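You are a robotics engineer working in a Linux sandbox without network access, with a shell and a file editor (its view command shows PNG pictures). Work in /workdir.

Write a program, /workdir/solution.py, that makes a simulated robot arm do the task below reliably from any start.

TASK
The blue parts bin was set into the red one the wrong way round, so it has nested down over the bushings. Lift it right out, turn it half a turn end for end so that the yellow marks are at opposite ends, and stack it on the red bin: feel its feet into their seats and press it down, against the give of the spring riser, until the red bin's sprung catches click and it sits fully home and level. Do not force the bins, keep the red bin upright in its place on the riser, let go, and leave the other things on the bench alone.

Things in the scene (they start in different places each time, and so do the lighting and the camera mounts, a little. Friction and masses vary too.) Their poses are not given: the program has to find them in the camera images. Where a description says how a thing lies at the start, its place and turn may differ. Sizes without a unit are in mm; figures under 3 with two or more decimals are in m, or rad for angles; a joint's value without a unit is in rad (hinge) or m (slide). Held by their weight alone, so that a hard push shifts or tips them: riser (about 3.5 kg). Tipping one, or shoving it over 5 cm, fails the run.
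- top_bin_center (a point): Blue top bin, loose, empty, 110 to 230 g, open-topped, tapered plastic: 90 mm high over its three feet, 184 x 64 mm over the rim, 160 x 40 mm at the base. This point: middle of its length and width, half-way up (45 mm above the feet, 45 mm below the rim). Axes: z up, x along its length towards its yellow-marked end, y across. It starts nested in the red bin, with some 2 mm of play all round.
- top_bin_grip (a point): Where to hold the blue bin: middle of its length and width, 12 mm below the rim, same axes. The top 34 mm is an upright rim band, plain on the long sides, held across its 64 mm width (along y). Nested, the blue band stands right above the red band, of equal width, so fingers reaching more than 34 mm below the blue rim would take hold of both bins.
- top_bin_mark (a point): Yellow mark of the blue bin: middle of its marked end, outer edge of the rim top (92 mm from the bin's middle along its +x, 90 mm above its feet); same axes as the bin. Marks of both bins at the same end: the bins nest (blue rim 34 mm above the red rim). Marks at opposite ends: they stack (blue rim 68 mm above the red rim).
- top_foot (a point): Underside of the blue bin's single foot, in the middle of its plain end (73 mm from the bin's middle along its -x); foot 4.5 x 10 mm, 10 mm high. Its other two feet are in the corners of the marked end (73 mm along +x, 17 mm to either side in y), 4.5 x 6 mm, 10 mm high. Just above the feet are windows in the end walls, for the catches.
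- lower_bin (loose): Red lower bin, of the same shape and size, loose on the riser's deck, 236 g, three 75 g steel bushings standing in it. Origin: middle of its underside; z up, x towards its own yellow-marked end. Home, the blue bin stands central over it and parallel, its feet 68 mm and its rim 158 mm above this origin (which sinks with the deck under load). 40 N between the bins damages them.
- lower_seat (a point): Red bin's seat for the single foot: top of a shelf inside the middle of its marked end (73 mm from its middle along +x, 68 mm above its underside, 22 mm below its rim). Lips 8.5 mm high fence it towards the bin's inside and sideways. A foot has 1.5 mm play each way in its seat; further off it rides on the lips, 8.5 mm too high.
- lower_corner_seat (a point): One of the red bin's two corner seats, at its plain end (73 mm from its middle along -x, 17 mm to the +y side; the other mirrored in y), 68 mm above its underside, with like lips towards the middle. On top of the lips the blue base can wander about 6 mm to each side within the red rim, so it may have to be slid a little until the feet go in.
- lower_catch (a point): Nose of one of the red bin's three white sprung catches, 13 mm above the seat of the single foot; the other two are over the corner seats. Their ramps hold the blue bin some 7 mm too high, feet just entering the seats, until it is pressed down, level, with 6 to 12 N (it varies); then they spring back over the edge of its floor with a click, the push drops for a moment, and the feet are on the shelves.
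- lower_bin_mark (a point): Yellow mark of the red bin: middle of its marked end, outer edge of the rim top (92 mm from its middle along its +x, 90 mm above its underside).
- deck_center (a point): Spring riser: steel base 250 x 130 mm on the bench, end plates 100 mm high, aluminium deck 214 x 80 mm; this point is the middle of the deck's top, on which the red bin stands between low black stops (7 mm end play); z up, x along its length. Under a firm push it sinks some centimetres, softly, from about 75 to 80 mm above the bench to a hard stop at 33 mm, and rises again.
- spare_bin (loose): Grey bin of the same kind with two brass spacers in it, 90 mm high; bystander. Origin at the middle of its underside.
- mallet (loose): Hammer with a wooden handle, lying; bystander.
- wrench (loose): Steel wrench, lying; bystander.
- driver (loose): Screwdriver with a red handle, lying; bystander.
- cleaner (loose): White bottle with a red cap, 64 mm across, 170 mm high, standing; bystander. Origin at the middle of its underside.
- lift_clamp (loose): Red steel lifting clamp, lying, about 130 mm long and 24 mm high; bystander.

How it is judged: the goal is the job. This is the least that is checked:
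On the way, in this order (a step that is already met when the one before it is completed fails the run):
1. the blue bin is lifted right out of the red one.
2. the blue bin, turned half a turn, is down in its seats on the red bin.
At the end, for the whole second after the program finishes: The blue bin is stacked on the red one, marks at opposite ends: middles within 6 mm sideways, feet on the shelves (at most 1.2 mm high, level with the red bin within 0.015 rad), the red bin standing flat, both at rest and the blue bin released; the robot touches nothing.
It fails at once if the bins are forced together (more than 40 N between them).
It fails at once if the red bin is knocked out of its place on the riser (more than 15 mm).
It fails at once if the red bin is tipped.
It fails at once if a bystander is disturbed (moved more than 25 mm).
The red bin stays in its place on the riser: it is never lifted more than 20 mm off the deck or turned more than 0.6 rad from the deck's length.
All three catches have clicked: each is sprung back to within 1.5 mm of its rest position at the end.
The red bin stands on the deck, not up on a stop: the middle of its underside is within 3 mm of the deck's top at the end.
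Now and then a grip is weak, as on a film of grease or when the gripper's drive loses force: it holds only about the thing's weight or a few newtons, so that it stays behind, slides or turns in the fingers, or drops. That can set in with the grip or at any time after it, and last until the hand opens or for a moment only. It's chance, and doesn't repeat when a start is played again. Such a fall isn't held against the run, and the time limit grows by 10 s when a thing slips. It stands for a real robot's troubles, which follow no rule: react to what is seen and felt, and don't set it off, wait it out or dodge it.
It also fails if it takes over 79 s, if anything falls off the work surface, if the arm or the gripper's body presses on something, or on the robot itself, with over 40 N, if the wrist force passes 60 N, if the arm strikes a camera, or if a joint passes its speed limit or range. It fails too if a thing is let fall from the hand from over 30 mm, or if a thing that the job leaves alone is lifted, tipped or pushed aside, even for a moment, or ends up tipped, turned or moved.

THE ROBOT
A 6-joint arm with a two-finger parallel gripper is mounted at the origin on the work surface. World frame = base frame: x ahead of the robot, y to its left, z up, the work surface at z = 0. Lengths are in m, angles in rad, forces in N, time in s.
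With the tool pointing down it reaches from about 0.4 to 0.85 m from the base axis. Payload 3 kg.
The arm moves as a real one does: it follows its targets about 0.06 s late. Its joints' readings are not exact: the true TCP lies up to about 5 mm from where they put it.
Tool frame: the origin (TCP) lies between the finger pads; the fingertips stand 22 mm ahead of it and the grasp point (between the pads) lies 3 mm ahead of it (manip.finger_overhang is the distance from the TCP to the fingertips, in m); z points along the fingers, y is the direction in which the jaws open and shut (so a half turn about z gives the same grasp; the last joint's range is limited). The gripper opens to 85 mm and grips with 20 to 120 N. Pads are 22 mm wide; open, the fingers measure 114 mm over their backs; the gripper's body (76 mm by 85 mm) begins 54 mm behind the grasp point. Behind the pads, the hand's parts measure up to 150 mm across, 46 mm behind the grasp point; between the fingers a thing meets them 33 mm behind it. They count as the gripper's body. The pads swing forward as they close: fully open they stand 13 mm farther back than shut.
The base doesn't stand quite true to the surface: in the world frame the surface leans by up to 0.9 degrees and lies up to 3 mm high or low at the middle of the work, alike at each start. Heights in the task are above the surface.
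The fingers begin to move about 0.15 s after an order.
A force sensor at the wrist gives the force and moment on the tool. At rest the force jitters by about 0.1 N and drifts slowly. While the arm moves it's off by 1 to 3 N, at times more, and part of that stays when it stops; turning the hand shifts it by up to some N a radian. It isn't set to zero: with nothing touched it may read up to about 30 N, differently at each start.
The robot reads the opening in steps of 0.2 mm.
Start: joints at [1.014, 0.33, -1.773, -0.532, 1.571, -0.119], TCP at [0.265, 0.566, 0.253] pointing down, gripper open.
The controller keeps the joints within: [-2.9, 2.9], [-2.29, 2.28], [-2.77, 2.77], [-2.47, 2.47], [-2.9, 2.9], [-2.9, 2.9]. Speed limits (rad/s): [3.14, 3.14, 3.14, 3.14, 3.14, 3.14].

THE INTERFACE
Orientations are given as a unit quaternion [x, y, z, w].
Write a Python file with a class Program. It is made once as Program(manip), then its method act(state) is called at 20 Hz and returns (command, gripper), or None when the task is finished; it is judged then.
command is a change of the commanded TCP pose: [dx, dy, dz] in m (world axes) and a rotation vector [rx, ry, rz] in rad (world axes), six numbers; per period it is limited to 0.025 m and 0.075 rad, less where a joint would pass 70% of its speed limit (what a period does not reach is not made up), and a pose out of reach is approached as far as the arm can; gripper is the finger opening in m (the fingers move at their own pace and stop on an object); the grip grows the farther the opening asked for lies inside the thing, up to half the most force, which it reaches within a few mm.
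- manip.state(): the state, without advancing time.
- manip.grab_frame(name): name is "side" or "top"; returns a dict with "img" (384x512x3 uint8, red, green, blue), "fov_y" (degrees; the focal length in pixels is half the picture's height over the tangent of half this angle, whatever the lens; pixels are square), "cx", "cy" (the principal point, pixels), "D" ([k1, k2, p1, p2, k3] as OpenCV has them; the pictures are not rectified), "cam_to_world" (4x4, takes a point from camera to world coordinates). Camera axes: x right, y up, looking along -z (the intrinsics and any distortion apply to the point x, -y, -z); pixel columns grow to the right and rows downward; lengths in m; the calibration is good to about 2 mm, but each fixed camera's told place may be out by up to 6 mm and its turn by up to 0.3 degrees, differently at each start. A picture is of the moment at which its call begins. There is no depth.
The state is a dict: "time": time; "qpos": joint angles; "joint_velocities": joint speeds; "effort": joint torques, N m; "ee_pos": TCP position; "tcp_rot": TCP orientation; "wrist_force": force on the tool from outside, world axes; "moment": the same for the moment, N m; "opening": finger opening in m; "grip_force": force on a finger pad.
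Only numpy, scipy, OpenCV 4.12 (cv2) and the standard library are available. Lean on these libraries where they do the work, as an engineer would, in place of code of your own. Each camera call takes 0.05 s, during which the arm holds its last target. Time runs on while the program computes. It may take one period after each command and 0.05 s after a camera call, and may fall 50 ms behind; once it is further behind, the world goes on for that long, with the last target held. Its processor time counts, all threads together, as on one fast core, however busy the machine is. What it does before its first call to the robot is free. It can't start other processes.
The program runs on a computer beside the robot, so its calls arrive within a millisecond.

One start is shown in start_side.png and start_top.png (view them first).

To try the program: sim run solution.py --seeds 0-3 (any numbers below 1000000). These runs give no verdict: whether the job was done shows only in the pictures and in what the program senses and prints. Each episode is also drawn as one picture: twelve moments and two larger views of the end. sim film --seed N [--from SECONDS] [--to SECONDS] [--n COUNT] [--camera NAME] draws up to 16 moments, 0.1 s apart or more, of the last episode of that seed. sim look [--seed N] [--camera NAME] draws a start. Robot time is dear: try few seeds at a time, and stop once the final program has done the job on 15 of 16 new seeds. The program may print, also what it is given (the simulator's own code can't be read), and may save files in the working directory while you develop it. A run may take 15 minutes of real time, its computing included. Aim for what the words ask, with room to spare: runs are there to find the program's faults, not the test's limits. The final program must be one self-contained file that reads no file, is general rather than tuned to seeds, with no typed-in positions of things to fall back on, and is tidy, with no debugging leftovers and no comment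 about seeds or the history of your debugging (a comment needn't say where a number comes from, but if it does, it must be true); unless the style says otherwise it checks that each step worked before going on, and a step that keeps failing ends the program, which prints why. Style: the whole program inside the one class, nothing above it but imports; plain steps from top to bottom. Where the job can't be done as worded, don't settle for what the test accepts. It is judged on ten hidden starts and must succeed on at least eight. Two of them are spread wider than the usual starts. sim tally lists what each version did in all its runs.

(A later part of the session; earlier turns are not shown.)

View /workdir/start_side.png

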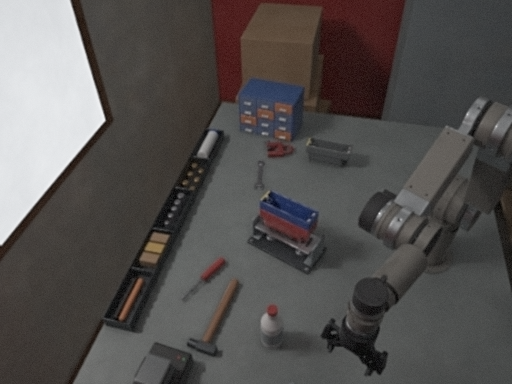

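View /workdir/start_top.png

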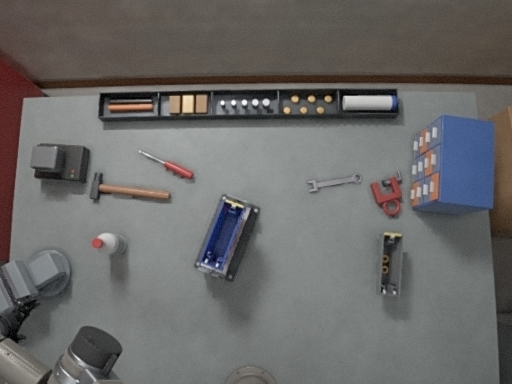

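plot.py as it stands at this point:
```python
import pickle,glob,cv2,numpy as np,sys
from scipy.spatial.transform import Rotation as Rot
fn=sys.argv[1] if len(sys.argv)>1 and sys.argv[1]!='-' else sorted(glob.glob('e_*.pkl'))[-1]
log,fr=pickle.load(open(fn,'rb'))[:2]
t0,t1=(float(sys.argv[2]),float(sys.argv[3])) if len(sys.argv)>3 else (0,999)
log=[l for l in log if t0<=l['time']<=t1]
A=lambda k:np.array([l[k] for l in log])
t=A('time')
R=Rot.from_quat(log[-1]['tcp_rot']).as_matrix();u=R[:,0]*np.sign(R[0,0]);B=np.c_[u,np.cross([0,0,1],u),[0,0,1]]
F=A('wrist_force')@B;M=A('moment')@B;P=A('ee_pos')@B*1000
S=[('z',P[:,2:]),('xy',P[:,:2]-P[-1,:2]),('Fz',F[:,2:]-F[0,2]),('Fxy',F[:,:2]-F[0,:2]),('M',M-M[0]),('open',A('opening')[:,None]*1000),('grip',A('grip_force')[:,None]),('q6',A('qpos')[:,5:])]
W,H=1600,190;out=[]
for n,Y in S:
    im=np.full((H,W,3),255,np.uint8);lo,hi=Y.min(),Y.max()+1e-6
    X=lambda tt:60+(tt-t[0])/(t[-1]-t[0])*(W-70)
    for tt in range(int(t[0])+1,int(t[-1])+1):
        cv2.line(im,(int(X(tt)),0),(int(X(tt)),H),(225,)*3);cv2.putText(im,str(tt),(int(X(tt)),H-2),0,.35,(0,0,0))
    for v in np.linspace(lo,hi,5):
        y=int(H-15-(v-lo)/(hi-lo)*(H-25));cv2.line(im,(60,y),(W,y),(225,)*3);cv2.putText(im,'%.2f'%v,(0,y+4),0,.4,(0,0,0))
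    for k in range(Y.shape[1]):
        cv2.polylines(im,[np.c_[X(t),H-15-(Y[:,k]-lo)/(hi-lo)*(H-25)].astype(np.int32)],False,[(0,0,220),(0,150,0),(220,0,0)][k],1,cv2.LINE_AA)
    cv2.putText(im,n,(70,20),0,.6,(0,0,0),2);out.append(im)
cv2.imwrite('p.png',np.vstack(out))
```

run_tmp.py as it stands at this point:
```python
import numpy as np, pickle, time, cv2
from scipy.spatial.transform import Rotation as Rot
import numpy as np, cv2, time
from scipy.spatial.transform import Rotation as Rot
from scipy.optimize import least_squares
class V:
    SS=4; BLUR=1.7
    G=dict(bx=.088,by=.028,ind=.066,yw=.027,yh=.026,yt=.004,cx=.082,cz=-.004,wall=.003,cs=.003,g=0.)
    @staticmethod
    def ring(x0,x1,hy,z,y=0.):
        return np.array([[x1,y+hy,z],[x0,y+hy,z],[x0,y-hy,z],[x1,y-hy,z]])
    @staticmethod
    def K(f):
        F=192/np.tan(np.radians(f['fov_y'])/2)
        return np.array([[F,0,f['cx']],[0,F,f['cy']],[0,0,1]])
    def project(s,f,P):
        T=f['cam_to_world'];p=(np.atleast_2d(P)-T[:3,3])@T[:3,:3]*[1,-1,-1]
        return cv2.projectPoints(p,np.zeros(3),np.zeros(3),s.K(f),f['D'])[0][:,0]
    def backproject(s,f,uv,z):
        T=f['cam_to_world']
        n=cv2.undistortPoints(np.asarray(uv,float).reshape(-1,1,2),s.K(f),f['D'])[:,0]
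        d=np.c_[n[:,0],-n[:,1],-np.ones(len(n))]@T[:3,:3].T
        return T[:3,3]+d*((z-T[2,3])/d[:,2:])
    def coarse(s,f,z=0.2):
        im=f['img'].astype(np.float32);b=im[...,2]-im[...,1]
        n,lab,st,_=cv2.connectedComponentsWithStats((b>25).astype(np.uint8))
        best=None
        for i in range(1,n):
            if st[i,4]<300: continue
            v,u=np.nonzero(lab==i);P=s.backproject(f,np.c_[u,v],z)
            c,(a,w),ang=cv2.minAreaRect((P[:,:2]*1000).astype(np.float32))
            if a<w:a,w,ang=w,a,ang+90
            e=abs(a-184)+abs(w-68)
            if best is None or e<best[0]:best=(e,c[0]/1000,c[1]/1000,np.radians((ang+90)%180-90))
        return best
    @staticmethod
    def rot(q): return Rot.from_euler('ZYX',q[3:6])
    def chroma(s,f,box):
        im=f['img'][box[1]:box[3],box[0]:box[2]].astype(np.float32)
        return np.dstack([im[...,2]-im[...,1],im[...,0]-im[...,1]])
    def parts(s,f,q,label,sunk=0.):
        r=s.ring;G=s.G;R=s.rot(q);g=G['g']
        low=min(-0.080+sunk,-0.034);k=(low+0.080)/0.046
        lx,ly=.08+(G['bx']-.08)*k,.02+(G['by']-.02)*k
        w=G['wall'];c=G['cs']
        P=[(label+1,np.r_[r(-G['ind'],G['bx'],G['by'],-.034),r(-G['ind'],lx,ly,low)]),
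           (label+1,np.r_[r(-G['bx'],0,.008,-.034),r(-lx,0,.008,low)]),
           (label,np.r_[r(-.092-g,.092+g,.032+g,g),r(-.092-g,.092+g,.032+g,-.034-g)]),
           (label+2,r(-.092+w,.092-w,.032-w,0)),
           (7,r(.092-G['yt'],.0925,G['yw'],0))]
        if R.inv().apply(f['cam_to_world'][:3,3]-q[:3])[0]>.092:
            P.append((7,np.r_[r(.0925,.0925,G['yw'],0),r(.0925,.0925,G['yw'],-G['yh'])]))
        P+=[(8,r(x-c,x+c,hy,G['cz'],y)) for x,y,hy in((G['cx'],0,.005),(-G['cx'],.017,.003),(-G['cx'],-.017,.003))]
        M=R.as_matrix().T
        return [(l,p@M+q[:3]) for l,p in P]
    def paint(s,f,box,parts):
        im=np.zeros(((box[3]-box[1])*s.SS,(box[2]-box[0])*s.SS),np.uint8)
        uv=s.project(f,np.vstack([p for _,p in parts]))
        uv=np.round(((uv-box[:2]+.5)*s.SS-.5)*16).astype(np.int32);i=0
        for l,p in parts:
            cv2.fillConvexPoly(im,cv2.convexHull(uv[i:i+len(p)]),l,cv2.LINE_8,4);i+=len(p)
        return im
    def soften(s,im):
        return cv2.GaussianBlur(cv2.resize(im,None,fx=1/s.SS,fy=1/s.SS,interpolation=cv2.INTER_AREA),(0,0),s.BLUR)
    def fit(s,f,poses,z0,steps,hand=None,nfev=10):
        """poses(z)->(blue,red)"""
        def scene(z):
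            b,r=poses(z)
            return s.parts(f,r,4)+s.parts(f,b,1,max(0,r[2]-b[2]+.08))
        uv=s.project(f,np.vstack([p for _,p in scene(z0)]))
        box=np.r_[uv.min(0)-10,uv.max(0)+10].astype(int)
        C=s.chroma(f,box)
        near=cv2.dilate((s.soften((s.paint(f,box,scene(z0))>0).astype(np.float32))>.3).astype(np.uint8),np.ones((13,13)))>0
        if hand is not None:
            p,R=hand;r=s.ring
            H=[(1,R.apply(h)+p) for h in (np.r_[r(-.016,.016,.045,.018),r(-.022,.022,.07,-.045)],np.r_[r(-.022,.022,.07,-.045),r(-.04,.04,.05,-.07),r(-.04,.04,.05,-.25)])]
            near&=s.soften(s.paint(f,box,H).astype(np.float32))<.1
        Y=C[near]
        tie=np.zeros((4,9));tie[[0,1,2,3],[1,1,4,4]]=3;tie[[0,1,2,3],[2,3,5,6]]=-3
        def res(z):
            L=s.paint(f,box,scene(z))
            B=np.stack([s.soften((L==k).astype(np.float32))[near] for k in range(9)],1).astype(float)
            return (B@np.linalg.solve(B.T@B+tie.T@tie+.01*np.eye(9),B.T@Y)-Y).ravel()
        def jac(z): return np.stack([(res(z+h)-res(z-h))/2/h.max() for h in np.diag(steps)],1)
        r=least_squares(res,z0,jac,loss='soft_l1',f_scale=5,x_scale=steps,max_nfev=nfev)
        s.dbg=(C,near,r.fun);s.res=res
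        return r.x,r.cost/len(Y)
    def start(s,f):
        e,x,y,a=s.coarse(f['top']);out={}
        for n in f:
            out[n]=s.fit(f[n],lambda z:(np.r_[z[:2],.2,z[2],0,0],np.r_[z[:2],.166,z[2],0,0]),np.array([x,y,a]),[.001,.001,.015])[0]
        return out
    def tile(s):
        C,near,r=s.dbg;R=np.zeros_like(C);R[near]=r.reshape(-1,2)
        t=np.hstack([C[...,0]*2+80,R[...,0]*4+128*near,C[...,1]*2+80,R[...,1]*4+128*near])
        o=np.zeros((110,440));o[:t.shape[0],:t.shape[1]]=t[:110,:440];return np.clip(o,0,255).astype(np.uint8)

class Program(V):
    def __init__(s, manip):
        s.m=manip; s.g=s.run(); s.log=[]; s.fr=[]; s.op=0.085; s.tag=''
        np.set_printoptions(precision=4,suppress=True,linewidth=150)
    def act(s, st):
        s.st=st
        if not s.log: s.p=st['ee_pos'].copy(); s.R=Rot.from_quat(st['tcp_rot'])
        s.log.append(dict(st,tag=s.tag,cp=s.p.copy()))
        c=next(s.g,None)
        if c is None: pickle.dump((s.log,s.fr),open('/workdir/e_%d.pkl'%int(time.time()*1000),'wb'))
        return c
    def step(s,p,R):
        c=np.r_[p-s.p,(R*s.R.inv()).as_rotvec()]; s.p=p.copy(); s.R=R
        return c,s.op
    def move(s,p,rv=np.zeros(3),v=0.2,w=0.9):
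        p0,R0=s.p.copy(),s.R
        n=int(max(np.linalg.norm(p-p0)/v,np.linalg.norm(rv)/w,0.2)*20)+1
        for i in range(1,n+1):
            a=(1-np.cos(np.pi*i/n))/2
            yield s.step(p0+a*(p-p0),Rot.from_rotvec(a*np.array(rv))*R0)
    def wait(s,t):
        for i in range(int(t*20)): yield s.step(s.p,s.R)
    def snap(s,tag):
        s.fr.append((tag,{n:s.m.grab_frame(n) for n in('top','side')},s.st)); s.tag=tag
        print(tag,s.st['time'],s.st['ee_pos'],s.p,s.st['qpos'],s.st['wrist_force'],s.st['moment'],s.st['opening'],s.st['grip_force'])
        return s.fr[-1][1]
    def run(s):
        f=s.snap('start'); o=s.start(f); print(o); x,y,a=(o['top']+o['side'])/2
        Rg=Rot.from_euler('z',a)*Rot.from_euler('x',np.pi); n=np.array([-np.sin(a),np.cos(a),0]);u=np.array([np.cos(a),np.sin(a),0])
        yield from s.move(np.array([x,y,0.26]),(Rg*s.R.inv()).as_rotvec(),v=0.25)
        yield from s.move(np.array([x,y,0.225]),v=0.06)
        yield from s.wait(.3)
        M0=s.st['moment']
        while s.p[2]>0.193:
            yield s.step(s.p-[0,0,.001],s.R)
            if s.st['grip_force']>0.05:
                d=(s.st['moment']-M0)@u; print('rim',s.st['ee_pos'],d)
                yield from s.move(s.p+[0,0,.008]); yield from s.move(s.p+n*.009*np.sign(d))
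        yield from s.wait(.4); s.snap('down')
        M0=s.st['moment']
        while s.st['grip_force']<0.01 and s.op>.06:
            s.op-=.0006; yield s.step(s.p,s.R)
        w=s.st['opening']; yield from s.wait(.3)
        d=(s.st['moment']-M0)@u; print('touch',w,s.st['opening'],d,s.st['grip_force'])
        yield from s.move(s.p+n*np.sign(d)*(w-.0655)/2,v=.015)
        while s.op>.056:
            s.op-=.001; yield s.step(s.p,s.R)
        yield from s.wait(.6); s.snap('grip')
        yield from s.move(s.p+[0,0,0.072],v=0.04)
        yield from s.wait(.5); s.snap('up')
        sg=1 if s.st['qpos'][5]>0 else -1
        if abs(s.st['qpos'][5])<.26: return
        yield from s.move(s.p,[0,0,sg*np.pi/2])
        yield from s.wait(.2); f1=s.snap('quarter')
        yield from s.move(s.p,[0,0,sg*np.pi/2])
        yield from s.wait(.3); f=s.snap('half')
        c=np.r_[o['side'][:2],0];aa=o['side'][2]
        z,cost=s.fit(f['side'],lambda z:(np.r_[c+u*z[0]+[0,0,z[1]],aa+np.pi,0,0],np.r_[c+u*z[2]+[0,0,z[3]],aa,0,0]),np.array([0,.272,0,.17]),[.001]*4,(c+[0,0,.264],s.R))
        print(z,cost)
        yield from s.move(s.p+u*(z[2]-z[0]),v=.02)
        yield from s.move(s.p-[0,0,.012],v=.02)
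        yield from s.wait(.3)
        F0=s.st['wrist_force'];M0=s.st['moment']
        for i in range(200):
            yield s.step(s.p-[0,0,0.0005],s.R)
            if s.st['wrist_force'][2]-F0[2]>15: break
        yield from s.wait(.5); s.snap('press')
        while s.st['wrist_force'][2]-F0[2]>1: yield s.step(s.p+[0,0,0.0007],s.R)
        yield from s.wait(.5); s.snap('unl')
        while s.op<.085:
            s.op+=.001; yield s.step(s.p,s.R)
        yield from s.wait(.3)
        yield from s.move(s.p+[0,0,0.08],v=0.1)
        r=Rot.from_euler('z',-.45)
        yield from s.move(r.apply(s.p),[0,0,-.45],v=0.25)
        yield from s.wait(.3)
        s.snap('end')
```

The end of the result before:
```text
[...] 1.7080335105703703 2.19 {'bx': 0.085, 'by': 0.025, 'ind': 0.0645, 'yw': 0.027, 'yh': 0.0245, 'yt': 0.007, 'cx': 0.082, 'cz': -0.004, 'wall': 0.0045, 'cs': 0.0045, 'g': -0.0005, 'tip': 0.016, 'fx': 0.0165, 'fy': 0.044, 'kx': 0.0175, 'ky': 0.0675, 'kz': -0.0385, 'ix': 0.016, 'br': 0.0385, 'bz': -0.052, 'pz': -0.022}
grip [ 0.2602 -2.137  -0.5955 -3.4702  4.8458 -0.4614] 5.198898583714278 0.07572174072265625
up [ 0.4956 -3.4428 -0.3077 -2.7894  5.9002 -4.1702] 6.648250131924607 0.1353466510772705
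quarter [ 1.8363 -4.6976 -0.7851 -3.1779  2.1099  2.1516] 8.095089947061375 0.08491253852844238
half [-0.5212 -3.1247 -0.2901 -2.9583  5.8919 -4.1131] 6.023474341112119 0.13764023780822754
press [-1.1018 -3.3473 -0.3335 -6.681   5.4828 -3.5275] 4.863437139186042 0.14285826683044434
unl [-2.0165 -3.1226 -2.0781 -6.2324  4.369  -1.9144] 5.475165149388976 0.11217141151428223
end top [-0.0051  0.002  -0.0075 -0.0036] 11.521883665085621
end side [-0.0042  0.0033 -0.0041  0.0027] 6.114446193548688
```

```bash
cd /workdir; cat > solution.py <<'E'
import cv2
import numpy as np
from scipy.optimize import least_squares
from scipy.spatial.transform import Rotation


class Program:
    """Takes the blue bin out of the red one, turns it end for end and stacks it.

    A bin's pose is [x, y, z, yaw, pitch, roll] of the middle of its rim, as the cameras
    see it; `self.offset` leads from there to the arm's coordinates and is found by touch.
    Steps are generators that yield one command per period and raise RuntimeError on failure.
    """

    DT = 0.05
    UP = np.array([0.0, 0.0, 1.0])
    NESTED, STACKED, HEIGHT = 0.034, 0.068, 0.090  # blue rim over red rim; a bin's height
    NESTED_RIM = 0.0775 + HEIGHT + NESTED          # above the bench, from the deck's height
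    WIDTH = 0.065                                  # opening at which both pads meet the band
    OPEN, SHUT = 0.085, 0.056
    GRIP_DEPTH = 0.008                             # TCP below the rim
    CLEARANCE = 0.014                              # feet over the loaded red bin's rim in the turn
    SENSOR = 0.16                                  # wrist sensor behind the TCP
    SPRING = 370.0                                 # riser, N/m
    WRIST_LIMIT = 2.84
    PRESS = 16.0
    ZOOM, BLUR = 4, 2.1                            # supersampling; blur of the colours in pixels
    RED, BLUE, YELLOW, WHITE, HAND = 1, 4, 7, 8, 9  # paint labels; a bin has band, body, inside

    def __init__(self, manip):
        self.manip = manip
        self.state = None
        self.target = self.attitude = None
        self.opening = self.OPEN
        self.offset = np.zeros(3)
        self.camera_shift = {"top": np.zeros(3), "side": np.zeros(3)}
        self.blue = self.red = None
        self.steps = self.job()

    def act(self, state):
        self.state = state
        if self.target is None:
            self.target = np.array(state["ee_pos"])
            self.attitude = Rotation.from_quat(state["tcp_rot"])
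        return next(self.steps, None)

    # ------------------------------------------------------------------ the job

    def job(self):
        try:
            self.find_bins()
        except RuntimeError as trouble:
            print("Stopped:", trouble)
            return
        for _ in range(7):
            latched = False
            try:
                in_mouth = self.in_mouth()
                wrist_turn, bin_turn, last_leg = self.plan_turn()
                yield from self.pick(wrist_turn)
                if not in_mouth:
                    yield from self.lift()
                    yield from self.turn(bin_turn)
                    yield from self.line_up(last_leg)
                if last_leg:
                    yield from self.seat(in_mouth)
                    latched = True
                else:
                    yield from self.set_down(0.035)
            except RuntimeError as trouble:
                print("Trouble:", trouble)
                yield from self.set_down(0.025)
            yield from self.let_go()
            try:
                self.survey()
            except RuntimeError as trouble:
                print("Stopped:", trouble)
                return
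            if self.is_home(latched):
                print("Done: the blue bin is stacked and latched.")
                return
        print("Stopped: the blue bin would not go home.")

    def find_bins(self):
        """Locates the nested bins in each camera, and makes the two cameras agree on them."""
        top = self.look("top")
        x, y, yaw = self.blue_outline(top, self.NESTED_RIM)

        def nested(q):
            blue = np.r_[q[:2], self.NESTED_RIM, q[2], 0, 0]
            return blue, blue - np.r_[0, 0, self.NESTED, 0, 0, 0], None

        steps = [0.001, 0.001, 0.015]
        from_top, misfit = min((self.fit([top], nested, [x, y, a], steps) for a in (yaw, yaw + np.pi)),
                               key=lambda result: result[1])
        side = self.look("side")
        from_side, side_misfit = self.fit([side], nested, from_top, steps)
        if max(misfit, side_misfit) > 0.4:
            raise RuntimeError("the nested bins were not found")
        seen = {"top": nested(from_top)[0][:3], "side": nested(from_side)[0][:3]}
        views = {"top": top, "side": side}
        middle = self.triangulate([(views[n], seen[n]) for n in views], self.NESTED_RIM)
        for name in views:
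            self.camera_shift[name] = middle - seen[name]
        self.blue = np.r_[middle, (from_top[2] + from_side[2]) / 2, 0, 0]
        self.red = self.blue - np.r_[0, 0, self.NESTED, 0, 0, 0]

    def survey(self):
        """Measures both bins afresh, with the arm out of the way."""
        views = [self.look("top"), self.look("side")]
        x, y, yaw = self.blue_outline(views[0], self.red[2] + self.STACKED)
        rough = np.array([x, y, self.red[2] + self.STACKED])
        middle = self.triangulate([(views[0], rough), (views[1], self.blue_middle(views[1], views[0], rough))])
        along = self.heading(self.red[3])

        def both(q):
            return q[:6], self.red + np.r_[q[6] * along + q[7] * self.UP, 0, 0, 0], None

        steps = [0.001] * 3 + [0.015, 0.015, 0.03] + [0.001] * 2
        starts = [np.r_[middle + 0.025 * self.UP, a, 0, 0, 0, 0] for a in (yaw, yaw + np.pi)]
        q, _ = min((self.fit(views, both, start, steps, 4) for start in starts), key=lambda result: result[1])
        q, misfit = self.fit(views, both, q, steps)
        self.blue, self.red_seen, _ = both(q)
        if misfit > 0.4 or np.abs(self.blue[4:]).max() > 0.6:
            raise RuntimeError("the bins are no longer upright")

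    def in_mouth(self):
        """Whether the blue bin is already turned, with its feet inside the red rim."""
        apart = self.blue[:3] - self.red[:3]
        return (abs(self.turn_to_go()) < 0.1 and np.hypot(*apart[:2]) < 0.012
                and abs(apart[2] - self.STACKED) < 0.013)

    def is_home(self, latched):
        excess = self.blue[2] - self.red_seen[2] - self.STACKED
        return latched and self.in_mouth() and abs(excess) < 0.005 and abs(self.blue[4]) < 0.04

    def turn_to_go(self):
        return self.wrap(self.red[3] + np.pi - self.blue[3])

    def plan_turn(self):
        """Chooses the turn of the empty hand and of the bin, and tells if that ends the half turn.

        The last joint spans less than a full circle, so from some starts no one grasp gives a
        half turn. The bin is then rested crosswise on the red one and taken again.
        """
        swing = np.arctan2(self.blue[1], self.blue[0]) - np.arctan2(self.target[1], self.target[0])
        wrist = self.state["qpos"][5] + swing
        nearest = self.wrap(2 * (self.blue[3] - self.yaw_of(self.attitude))) / 2
        grasps = [g for g in nearest + np.pi * np.arange(-2, 3) if abs(wrist - g) < self.WRIST_LIMIT]
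        to_go = self.turn_to_go()
        turns = [to_go] if abs(to_go) < 2.5 else [to_go, to_go - 2 * np.pi * np.sign(to_go)]
        plans = [(g, t, True) for g in grasps for t in turns if abs(wrist - g - t) < self.WRIST_LIMIT]
        if not plans:
            plans = [(g, t - np.sign(t) * np.pi / 2, False) for g in grasps for t in turns]
            plans = [(g, t, last) for g, t, last in plans if abs(wrist - g - t) < self.WRIST_LIMIT]
        return min(plans, key=lambda plan: abs(plan[0]) + abs(plan[1]))

    def pick(self, wrist_turn):
        """Straddles the blue band, centres on it by touch (the bins tip easily) and grips."""
        level = np.abs(self.blue[4:]).max() < 0.05
        bin_attitude = self.attitude_of(self.blue * [1, 1, 1, 1, not level, not level])
        normal = bin_attitude.apply(self.UP)
        along, across = bin_attitude.apply([1, 0, 0]), bin_attitude.apply([0, 1, 0])
        grip = self.blue[:3] + self.offset - self.GRIP_DEPTH * normal
        above = grip + 0.032 * normal
        above_all = np.r_[above[:2], max(above[2], self.red[2] + 0.04) + 0.03]
        yield from self.glide(above_all, wrist_turn, normal, speed=0.3)
        yield from self.glide(above, speed=0.08)

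        for _ in range(4):
            _, moment = yield from self.rest()
            if not (yield from self.creep(grip, 0.025, self.finger_touches)):
                break
            _, pushed = yield from self.rest()
            dodge = 0.008 * np.sign((pushed - moment) @ along) * across
            grip, above = grip + dodge, above + dodge
            yield from self.glide(above - dodge, speed=0.05)
            yield from self.glide(above, speed=0.05)
        else:
            raise RuntimeError("the fingers keep landing on the rim")

        _, moment = yield from self.rest()
        while not self.finger_touches() and self.opening > self.SHUT:
            self.opening -= 0.0006
            yield self.hold()
        gap = max(self.state["opening"] - self.WIDTH, 0) / 2
        _, pushed = yield from self.rest()
        yield from self.glide(grip + gap * np.sign((pushed - moment) @ along) * across, speed=0.015)
        self.free_force, _ = yield from self.rest()
        yield from self.move_fingers(self.SHUT)
        if not self.gripping():
            raise RuntimeError("the fingers did not close on the band")

        self.offset += ((self.state["ee_pos"] + self.GRIP_DEPTH * normal - self.offset - self.blue[:3]) @ across) * across
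        tcp, tool = self.tool_pose()
        self.in_hand = tool.inv().apply(self.blue[:3] - tcp), tool.inv() * bin_attitude

    def lift(self):
        """Draws the blue bin out until its feet clear the red rim, and brings it level over it."""
        def snagged():
            return self.free_force[2] - self.state["wrist_force"][2] > 5.0

        start = self.target
        rise = self.red[2] + self.HEIGHT + self.CLEARANCE - self.blue[2]
        extra = 0.08 * np.abs(np.sin(self.held_pose()[4:])).sum()
        if (yield from self.glide(start + (rise + extra) * self.UP, speed=0.04,
                                  until=lambda: snagged() or not self.gripping())):
            if self.gripping():
                yield from self.glide(start, speed=0.04)
                self.offset += 0.005 * self.UP
                raise RuntimeError("the red bin came along")
            raise RuntimeError("the blue bin stayed behind")
        shift = np.r_[self.red[:2] - self.held_pose()[:2], -extra]
        if np.linalg.norm(shift) > 0.004:
            tilt = self.attitude_of(self.held_pose()).apply(self.UP)
            yield from self.glide(self.target + shift, tip=np.cross(tilt, self.UP), speed=0.06)

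    def turn(self, angle):
        """Turns the bin just above the red one, watching all the way that it does not slip."""
        yield from self.wait(0.15)
        sag = self.check_hold(np.zeros(3))
        for count, command in enumerate(self.glide(self.target, angle, rate=0.8)):
            yield command
            if not self.gripping():
                raise RuntimeError("the blue bin left the fingers")
            if count % 5 == 4:
                sag = self.check_hold(sag)

    def check_hold(self, before):
        """Sees how the bin hangs in the hand; `before` is what the last look gave."""
        view = self.look("side")
        pose, hand = self.held_pose(), self.tool_pose()
        right = view["cam_to_world"][:3, 0]

        def scene(q):
            return pose + np.r_[q[0] * right + q[1] * self.UP, 0, q[2], 0], self.red + [0, 0, 0.005, 0, 0, 0], hand

        now, misfit = self.fit([view], scene, before, [0.001, 0.001, 0.015], 4)
        if misfit > 0.4 or before[1] - now[1] > 0.007 or now[1] < -0.018 or abs(now[2]) > 0.12:
            raise RuntimeError("the blue bin slipped in the fingers")
        return now

    def line_up(self, last_leg):
        """Centres the turned bin over the red one; an off-centre grasp has swung it aside."""
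        yield from self.wait(0.2)
        view = self.look("side")
        pose, (tcp, tool) = self.held_pose(), self.tool_pose()
        along = self.heading(self.red[3])
        other = self.UP if last_leg else np.cross(self.UP, along)

        def scene(q):
            blue = pose + np.r_[q[0] * along + q[1] * other, 0, 0, 0]
            red = self.red + np.r_[q[2] * along + q[3] * self.UP, 0, 0, 0]
            return blue, red, (tcp + q[4] * along, tool)

        q, misfit = self.fit([view], scene, [0, 0, 0, 0.005, 0], [0.001] * 5)
        blue, red, _ = scene(q)
        if misfit > 0.4 or blue[2] < pose[2] - 0.009:
            raise RuntimeError("the blue bin slipped in the fingers")
        self.red[:2] = red[:2]
        self.in_hand = tool.inv().apply(np.r_[blue[:2], pose[2]] - tcp), self.in_hand[1]
        yield from self.glide(self.target + np.r_[red[:2] - blue[:2], 0], speed=0.025)

    def seat(self, in_mouth):
        """Feels the feet into their seats, presses until the catches click, and tries them."""
        if in_mouth:
            yield from self.glide(self.target + 0.005 * self.UP, speed=0.02)
        self.zero = yield from self.rest(0.4)
        home = self.target[2] + self.red[2] + self.STACKED - self.held_pose()[2]
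        for attempt in range(3):
            yield from self.push(3.0, 0.015, home - 0.012)
            if attempt:
                yield from self.search()
            yield from self.push(self.PRESS - 4, 0.014, home - 0.050)
            yield from self.push(self.PRESS, 0.007, home - 0.055)
            yield from self.rock()
            if (yield from self.try_catches(home)):
                return
        raise RuntimeError("the catches did not click")

    def load(self):
        """The contact force on the held bin, and its moment about the middle of the feet."""
        force = self.state["wrist_force"] - self.zero[0]
        lever = self.attitude.apply([0, 0, self.SENSOR + self.HEIGHT - self.GRIP_DEPTH])
        return force, self.state["moment"] - self.zero[1] - np.cross(lever, force)

    def yielding(self, shift, tip=np.zeros(3)):
        """A command that moves and tips the bin about its feet, giving way sideways and in pitch."""
        if not self.gripping():
            raise RuntimeError("the grip gave way")
        force, moment = self.load()
        across = np.cross(self.UP, self.heading(self.red[3]))
        shift = shift + np.r_[np.clip(4e-5 * self.beyond(force[:2], 1.0), -1.5e-4, 1.5e-4), 0]
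        tip = Rotation.from_rotvec(tip + across * np.clip(0.003 * self.beyond(moment @ across, 0.12), -0.001, 0.001))
        lever = self.attitude.apply([0, 0, self.HEIGHT - self.GRIP_DEPTH])
        return self.command(self.target + shift + lever - tip.apply(lever), tip * self.attitude)

    def push(self, force, speed, floor):
        """Goes down until the bin is pushed back with this force, which must be above `floor`."""
        while self.load()[0][2] < force:
            if self.target[2] < floor:
                raise RuntimeError("the blue bin slides in the fingers")
            yield self.yielding(-speed * self.DT * self.UP)

    def search(self):
        """Slides the lightly loaded feet out along a spiral, until the seats catch them, and back."""
        angle = np.linspace(0, 6 * np.pi, 70)
        radius = 0.005 * np.minimum(angle / (4 * np.pi), np.minimum(1, (6 * np.pi - angle) / np.pi))
        path = np.c_[radius * np.cos(angle), radius * np.sin(angle), np.zeros(len(angle))]
        for shift in np.diff(path, axis=0):
            sink = np.clip(2e-4 * (self.load()[0][2] - 3.0), -4e-4, 4e-4)
            yield self.command(self.target + shift + sink * self.UP, self.attitude)

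    def rock(self):
        """Rocks the loaded bin sideways, so that each corner foot goes right down on its shelf."""
        roll = 0.02 * np.sin(np.linspace(0, 2 * np.pi, 29))
        for tip in np.diff(roll):
            relief = 2e-4 * (self.load()[0][2] > self.PRESS + 3)
            yield self.yielding(relief * self.UP, tip * self.heading(self.red[3]))

    def try_catches(self, home):
        """Unloads the bin and pulls a little: latched, it takes part of the red bin's weight."""
        yield from self.glide(np.r_[self.target[:2], home + 0.010], speed=0.025)
        force, _ = yield from self.rest()
        latched = force[2] - self.zero[0][2] < -1.0
        if latched:
            yield from self.glide(np.r_[self.target[:2], home], speed=0.02)
        return latched

    def set_down(self, reach):
        """Lowers the bin, if it is still in the fingers, until something carries it."""
        if self.state["grip_force"] > 0.01 and self.opening < self.WIDTH:
            force, _ = yield from self.rest()
            yield from self.creep(self.target - reach * self.UP, 0.015,
                                  lambda: self.state["wrist_force"][2] > force[2] + 2.2)

    def let_go(self):
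        """Opens gently, rises clear and swings out of both cameras' way."""
        yield from self.move_fingers(self.OPEN)
        yield from self.glide(np.r_[self.target[:2], max(self.target[2] + 0.06, self.red[2] + 0.14)], speed=0.09)
        swing = -0.45
        yield from self.glide(Rotation.from_rotvec(swing * self.UP).apply(self.target), swing, speed=0.25)
        yield from self.wait(0.15)

    # ------------------------------------------------------------------ moving and feeling

    def command(self, position, attitude):
        change = np.r_[position - self.target, (attitude * self.attitude.inv()).as_rotvec()]
        self.target, self.attitude = position, attitude
        return change, self.opening

    def hold(self):
        return np.zeros(6), self.opening

    def wait(self, seconds):
        for _ in range(round(seconds / self.DT)):
            yield self.hold()

    def rest(self, seconds=0.25):
        """Stands still and returns the mean force and moment once the arm has settled."""
        yield from self.wait(0.1)
        readings = []
        for _ in range(round(seconds / self.DT) - 1):
            yield self.hold()
            readings.append((self.state["wrist_force"], self.state["moment"]))
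        return np.mean(readings, axis=0)

    def glide(self, goal, turn=0.0, normal=None, tip=np.zeros(3), speed=0.1, rate=0.9, until=lambda: False):
        """Moves smoothly to `goal`, turning about the vertical; True if `until` stopped it.

        The hand is also tipped, by the rotation vector `tip` or so as to point against `normal`.
        """
        start, attitude = self.target, self.attitude
        if normal is not None:
            tip = np.cross(normal, Rotation.from_rotvec(turn * self.UP).apply(attitude.apply(self.UP)))
        seconds = max(np.linalg.norm(goal - start) / speed, abs(turn) / rate, np.linalg.norm(tip) / 0.3, 0.15)
        count = int(np.ceil(seconds / self.DT))
        for share in (1 - np.cos(np.pi * np.arange(1, count + 1) / count)) / 2:
            if until():
                return True
            change = Rotation.from_rotvec(share * tip) * Rotation.from_rotvec(share * turn * self.UP)
            yield self.command(start + share * (goal - start), change * attitude)
        return False

    def creep(self, goal, speed, until):
        """Moves to `goal` at a steady pace; True if `until` stopped it."""
        count = int(np.ceil(np.linalg.norm(goal - self.target) / speed / self.DT))
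        for position in np.linspace(self.target, goal, count + 1)[1:]:
            yield self.command(position, self.attitude)
            if until():
                return True
        return False

    def move_fingers(self, opening):
        for self.opening in np.linspace(self.opening, opening, int(abs(opening - self.opening) / 0.0015) + 2)[1:]:
            yield self.hold()
        yield from self.wait(0.3)

    def finger_touches(self):
        return self.state["grip_force"] > 0.01

    def gripping(self):
        return self.state["grip_force"] > 15 and 0.059 < self.state["opening"] < 0.068

    def tool_pose(self):
        state = self.manip.state()
        return state["ee_pos"] - self.offset, Rotation.from_quat(state["tcp_rot"])

    def held_pose(self):
        tcp, tool = self.tool_pose()
        return np.r_[tcp + tool.apply(self.in_hand[0]), (tool * self.in_hand[1]).as_euler("ZYX")]

    # ------------------------------------------------------------------ seeing

    def look(self, name):
        """A picture, with its camera matrix and its blueness and redness."""
        view = dict(self.manip.grab_frame(name))
        view["cam_to_world"] = np.array(view["cam_to_world"])
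        view["cam_to_world"][:3, 3] += self.camera_shift[name]
        focal = view["img"].shape[0] / 2 / np.tan(np.radians(view["fov_y"]) / 2)
        view["K"] = np.array([[focal, 0, view["cx"]], [0, focal, view["cy"]], [0, 0, 1]])
        image = view["img"].astype(np.float32)
        view["colour"] = image[..., [2, 0]] - image[..., 1:2]
        return view

    @staticmethod
    def project(view, points):
        pose = view["cam_to_world"]
        local = (np.atleast_2d(points) - pose[:3, 3]) @ pose[:3, :3] * [1, -1, -1]
        return cv2.projectPoints(local, np.zeros(3), np.zeros(3), view["K"], np.asarray(view["D"]))[0][:, 0]

    @staticmethod
    def unproject(view, pixels, height):
        pose = view["cam_to_world"]
        flat = cv2.undistortPoints(np.reshape(pixels, (-1, 1, 2)).astype(float), view["K"], np.asarray(view["D"]))[:, 0]
        rays = np.c_[flat[:, 0], -flat[:, 1], -np.ones(len(flat))] @ pose[:3, :3].T
        return pose[:3, 3] + rays * (height - pose[2, 3]) / rays[:, 2:]

    def triangulate(self, sightings, height=None):
        """The point nearest to the lines of sight through the (view, point) pairs, and to `height`."""
        rows, values = ([], []) if height is None else ([1.3 * self.UP], [1.3 * height])
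        for view, point in sightings:
            ray = point - view["cam_to_world"][:3, 3]
            aside = np.eye(3) - np.outer(ray, ray) / (ray @ ray)
            rows.extend(aside)
            values.extend(aside @ point)
        return np.linalg.lstsq(np.array(rows), np.array(values), rcond=None)[0]

    @staticmethod
    def blue_patches(view):
        """The pixels (column, row) of each sizeable blue patch."""
        blueness = view["colour"][..., 0] - np.median(view["colour"][::4, ::4, 0])
        count, labels, stats, _ = cv2.connectedComponentsWithStats((blueness > 22).astype(np.uint8))
        patches = [np.argwhere(labels == i)[:, ::-1] for i in range(1, count) if stats[i, cv2.CC_STAT_AREA] > 300]
        if not patches:
            raise RuntimeError("nothing blue is in sight")
        return patches

    def blue_outline(self, top, height):
        """Rough x, y and yaw of the blue patch that is most like a bin from above."""
        found = []
        for pixels in self.blue_patches(top):
            points = 1000 * self.unproject(top, pixels, height)[:, :2]
            (x, y), (length, width), degrees = cv2.minAreaRect(points.astype(np.float32))
            if length < width:
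                length, width, degrees = width, length, degrees + 90
            found.append((abs(length - 184) + abs(width - 70), x / 1000, y / 1000, np.radians(degrees)))
        return min(found)[1:]

    def blue_middle(self, side, top, rough):
        """A point on the side camera's line of sight to the patch that `top` sees at `rough`."""
        def miss(point):
            crossing = self.triangulate([(top, rough), (side, point)])
            return np.linalg.norm(self.project(top, crossing) - self.project(top, rough)) + 100 * abs(crossing[2] - rough[2])

        return min((self.unproject(side, p.mean(axis=0), rough[2])[0] for p in self.blue_patches(side)), key=miss)

    @staticmethod
    def oblong(x0, x1, half_width, z, y=0.0):
        return np.array([[x, y + side * half_width, z] for x in (x0, x1) for side in (-1, 1)])

    def bin_shapes(self, view, pose, label, hidden=0.0):
        """A bin as labelled convex pieces, back to front, less the lowest `hidden` of its body."""
        oblong, attitude = self.oblong, self.attitude_of(pose).as_matrix()
        share = np.clip(hidden / 0.046, 0, 1)
        end, side, low = 0.080 + 0.005 * share, 0.020 + 0.005 * share, -0.080 + 0.046 * share
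        shapes = [(label + 1, np.r_[oblong(-0.065, 0.085, 0.025, -0.034), oblong(-0.065, end, side, low)]),
                  (label + 1, np.r_[oblong(-0.085, 0, 0.008, -0.034), oblong(-end, 0, 0.008, low)]),
                  (label, np.r_[oblong(-0.0915, 0.0915, 0.0315, 0), oblong(-0.0915, 0.0915, 0.0315, -0.0335)]),
                  (label + 2, oblong(-0.088, 0.088, 0.028, 0)),
                  (self.YELLOW, oblong(0.086, 0.0925, 0.027, 0))]
        if (view["cam_to_world"][:3, 3] - pose[:3]) @ attitude[:, 0] > 0.092:
            shapes.append((self.YELLOW, np.r_[oblong(0.0925, 0.0925, 0.027, 0), oblong(0.0925, 0.0925, 0.027, -0.025)]))
        shapes += [(self.WHITE, oblong(x - 0.004, x + 0.004, half_width, -0.004, y))
                   for x, y, half_width in ((0.082, 0, 0.005), (-0.082, 0.017, 0.003), (-0.082, -0.017, 0.003))]
        return [(tag, corners @ attitude.T + pose[:3]) for tag, corners in shapes]

    def hand_shapes(self, view, tcp, tool):
        """The parts of the gripping hand that stand in front of the bin."""
        oblong, attitude = self.oblong, tool.as_matrix()
        near = np.sign((view["cam_to_world"][:3, 3] - tcp) @ attitude[:, 1])
        shapes = [np.r_[oblong(-0.018, 0.018, 0.03, -0.052), oblong(-0.038, 0.038, 0.03, -0.075),
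                        oblong(-0.038, 0.038, 0.03, -0.16)],
                  np.r_[oblong(-0.011, 0.011, 0.004, 0.016, 0.036 * near), oblong(-0.016, 0.016, 0.006, -0.022, 0.038 * near)]]
        for side in (-1, 1):
            shapes.append(np.vstack([oblong(-0.017, 0.017, half, z, y * side) for y, half, z in
                                     ((0.038, 0.006, -0.022), (0.054, 0.014, -0.039), (0.038, 0.025, -0.072))]))
        return [(self.HAND, corners @ attitude.T + tcp) for corners in shapes]

    def scene_shapes(self, view, blue, red, hand):
        inside = np.hypot(*(blue[:2] - red[:2])) < 0.04
        shapes = self.bin_shapes(view, red, self.RED)
        shapes += self.bin_shapes(view, blue, self.BLUE, inside * (red[2] - blue[2] + 0.080))
        return shapes + (self.hand_shapes(view, *hand) if hand else [])

    def cover(self, view, window, shapes):
        """How much of each pixel in the window each label covers, blurred like the camera's colours."""
        width, height = window[2:] - window[:2]
        labels = np.zeros((height * self.ZOOM, width * self.ZOOM), np.uint8)
        pixels = self.project(view, np.vstack([corners for _, corners in shapes]))
        pixels = np.round(16 * ((pixels - window[:2] + 0.5) * self.ZOOM - 0.5)).astype(np.int32)
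        for (tag, _), outline in zip(shapes, np.split(pixels, np.cumsum([len(c) for _, c in shapes]))):
            cv2.fillConvexPoly(labels, cv2.convexHull(outline), tag, cv2.LINE_8, 4)
        layers = [cv2.resize(cv2.inRange(labels, tag, tag), (width, height), interpolation=cv2.INTER_AREA)
                  for tag in range(self.HAND + 1)]
        return cv2.GaussianBlur(np.dstack(layers).astype(np.float32) / 255, (0, 0), self.BLUR)

    def fit(self, views, scene, start, steps, rounds=10):
        """Adjusts the parameters of `scene` until its painting matches the pictures' colours.

        Returns them and the misfit, as a share of the colours' spread. The labels' colours are
        solved for as well, with those of one bin, and the hand and background, held alike.
        """
        labels = np.eye(self.HAND + 1)
        alike = 3 * (labels[[self.RED, self.RED, self.BLUE, self.BLUE, 0]]
                     - labels[[self.RED + 1, self.RED + 2, self.BLUE + 1, self.BLUE + 2, self.HAND]])
        start, regions = np.array(start, float), []
        for view in views:
            bins = self.scene_shapes(view, *scene(start)[:2], None)
            pixels = self.project(view, np.vstack([corners for _, corners in bins]))
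            size = view["img"].shape[1::-1]
            window = np.clip(np.r_[pixels.min(axis=0) - 10, pixels.max(axis=0) + 10], 0, size * 2).astype(int)
            if min(window[2:] - window[:2]) < 20:
                raise RuntimeError("the bins are out of sight")
            near = cv2.dilate((self.cover(view, window, bins)[..., 0] < 0.7).astype(np.uint8), np.ones((11, 11))) > 0
            regions.append((view, window, near, view["colour"][window[1]:window[3], window[0]:window[2]][near]))

        def residuals(q):
            errors = []
            for view, window, near, seen in regions:
                cover = self.cover(view, window, self.scene_shapes(view, *scene(q)))[near].astype(float)
                colours = np.linalg.solve(cover.T @ cover + alike.T @ alike + 0.01 * labels, cover.T @ seen)
                errors.append((cover @ colours - seen).ravel())
            return np.concatenate(errors)

        def slopes(q):
            return np.transpose([(residuals(q + h) - residuals(q - h)) / (2 * h.sum()) for h in np.diag(steps)])

        result = least_squares(lambda d: residuals(start + d), np.zeros(len(start)), lambda d: slopes(start + d),
                               loss="soft_l1", f_scale=5, x_scale=5 * np.array(steps), max_nfev=rounds, ftol=1e-3)
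        spread = np.vstack([seen - seen.mean(axis=0) for *_, seen in regions]).std()
        return start + result.x, result.fun.std() / spread

    # ------------------------------------------------------------------ small helpers

    @staticmethod
    def attitude_of(pose):
        return Rotation.from_euler("ZYX", pose[3:])

    @staticmethod
    def yaw_of(attitude):
        return np.arctan2(*attitude.apply([1, 0, 0])[1::-1])

    @staticmethod
    def heading(yaw):
        return np.array([np.cos(yaw), np.sin(yaw), 0.0])

    @staticmethod
    def wrap(angle):
        return (angle + np.pi) % (2 * np.pi) - np.pi

    @staticmethod
    def beyond(value, band):
        return value - np.clip(value, -band, band)
E
cat > wrap.py <<'E'

import pickle, time as _t, inspect
Base=Program
class Program(Base):
    def __init__(s,m):
        super().__init__(m); s.log=[]; s.fr=[]; s.tag=''; s.fits=[]
        np.set_printoptions(precision=1,suppress=True,linewidth=170)
    def act(s,st):
        c=super().act(st)
        s.log.append(dict(st,tag=s.tag,cp=s.target.copy(),cr=s.attitude.as_quat()))
        c=s.hook(c)
        if c is None: pickle.dump((s.log,s.fr,s.fits),open('/workdir/e_%d.pkl'%int(_t.time()*1000),'wb'))
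        return c
    def hook(s,c): return c
    def look(s,n):
        v=super().look(n); who=inspect.stack(0)[1].function if False else __import__('sys')._getframe(1).f_code.co_name
        s.fr.append((who,{n:{k:x for k,x in v.items() if k!='colour'}},s.manip.state())); return v
    def fit(s,views,scene,start,steps,rounds=10):
        q,m=super().fit(views,scene,start,steps,rounds); who=__import__('sys')._getframe(1).f_code.co_name
        s.fits.append((who,q,m,scene(q),len(s.fr)))
        if who=='check_hold': s.ch=getattr(s,'ch',[])+['%.0f/%.0f/%.0f/%.2f'%(*(q*1000),m)]
        elif who!='<genexpr>':
            if getattr(s,'ch',None): print('  hold',*s.ch); s.ch=[]
            print('  fit',who,q*1000,'%.2f'%m)
        return q,m
    def survey(s):
        super().survey(); d=s.blue-s.red_seen; u=s.heading(s.red[3])
        print('  survey: along %.1f across %.1f dz %.1f (vs rest %.1f) togo %.3f pitch %.3f roll %.3f'%(d[:3]@u*1e3,d[:3]@np.cross(s.UP,u)*1e3,d[2]*1e3,(s.blue[2]-s.red[2])*1e3,s.turn_to_go(),*s.blue[4:]))
    def try_catches(s,home):
        r=yield from super().try_catches(home)
        return r
    def rest(s,seconds=.25):
        r=yield from super().rest(seconds)
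        if __import__('sys')._getframe(1).f_code.co_name=='try_catches':
            u=s.heading(s.red[3]);B=np.c_[u,np.cross(s.UP,u),s.UP]
            F=r[0]-s.zero[0];M=r[1]-s.zero[1]-np.cross([0,0,-.242],F)
            print('  pull F',F@B,'Mc(cNm)',100*M@B,'tilt(mrad)',1000*s.attitude.apply(s.UP)[:2],'moved',(s.target-s.p_seat)@B*1000)
        return r
    def seat(s,m):
        s.p_seat=s.target.copy(); yield from super().seat(m)
def _w(name):
    f=getattr(Program,name)
    def g(s,*a,**k):
        s.tag=name; s.tl=getattr(s,'tl',[])+['%s %.1f'%(name,s.state['time'])]
        r=yield from f(s,*a,**k)
        if name=='pick': print('  picked: offset',s.offset*1000,'q6 %.2f'%s.state['qpos'][5],'open %.1f'%(s.state['opening']*1e3))
        if name=='let_go': print('  times',*s.tl); s.tl=[]
        return r
    setattr(Program,name,g)
for _n in 'pick lift turn line_up seat search rock set_down let_go'.split(): _w(_n)
E
cat > go.sh <<'E'
# go.sh seeds [extra file]
cat solution.py wrap.py $2 > run_tmp.py; sim run run_tmp.py --seeds $1
E
sh go.sh 1; python3 plot.py - 5 80
```

View /workdir/p.png

```text
seed 1: ran (53.06 s, 1.36 s of it while the program computed)
  peaks (forces smoothed over 0.04 s; joint_speed as a share of its limit): {'wrist_N': 15.67, 'joint_speed': 0.41}
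  printed:
      fit find_bins [549.7 194.8 403.1] 0.15
      picked: offset [ 3.8 -8.8  0. ] q6 -0.20 open 62.6
      hold 2/-3/-8/0.18 2/-4/15/0.18 3/-5/54/0.20 4/-5/59/0.19 5/-7/41/0.20 5/-8/38/0.26 4/-5/20/0.25 1/-4/-7/0.27 -1/-5/-13/0.28
      fit line_up [ 2.3  4.1 -5.4  1.9  1.8] 0.25
      times pick 0.0 lift 13.7 turn 15.5 line_up 18.0 set_down 18.8 let_go 20.5
      fit survey [ 542.7  196.3  249.7 5103.2   10.6  -14.8    2.8    1.6] 0.24
      survey: along -3.5 across -1.0 dz 79.2 (vs rest 80.8) togo -1.558 pitch 0.011 roll -0.015
      picked: offset [ 2.6 -9.3  0. ] q6 -1.76 open 62.6
      hold 0/-1/-14/0.23 1/-1/8/0.24 1/-3/8/0.26 -1/-5/-21/0.26 -2/-5/-6/0.24 -3/-4/-46/0.23 -1/-3/-20/0.18 -1/-4/-17/0.17
      fit line_up [ 0.5 -4.1  2.3  3.9  3.5] 0.18
      pull F [-0.9 -0.1 -1.9] Mc(cNm) [  3.2 -19.3  -0.6] tilt(mrad) [-1.1 -0.5] moved [ -0.2  -0.4 -26.2]
      times pick 23.8 lift 33.7 turn 34.3 line_up 36.8 seat 37.3 rock 43.7 let_go 47.8
      fit survey [ 545.3  198.5  234.4 3546.4    4.3  -63.3    0.5   -2.3] 0.15
      survey: along -0.3 across -0.0 dz 67.9 (vs rest 65.6) togo -0.001 pitch 0.004 roll -0.063
    Done: the blue bin is stacked and latched.
seed 1 drawn, picture: /workdir/pics/film_6_1.png
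1 run
```

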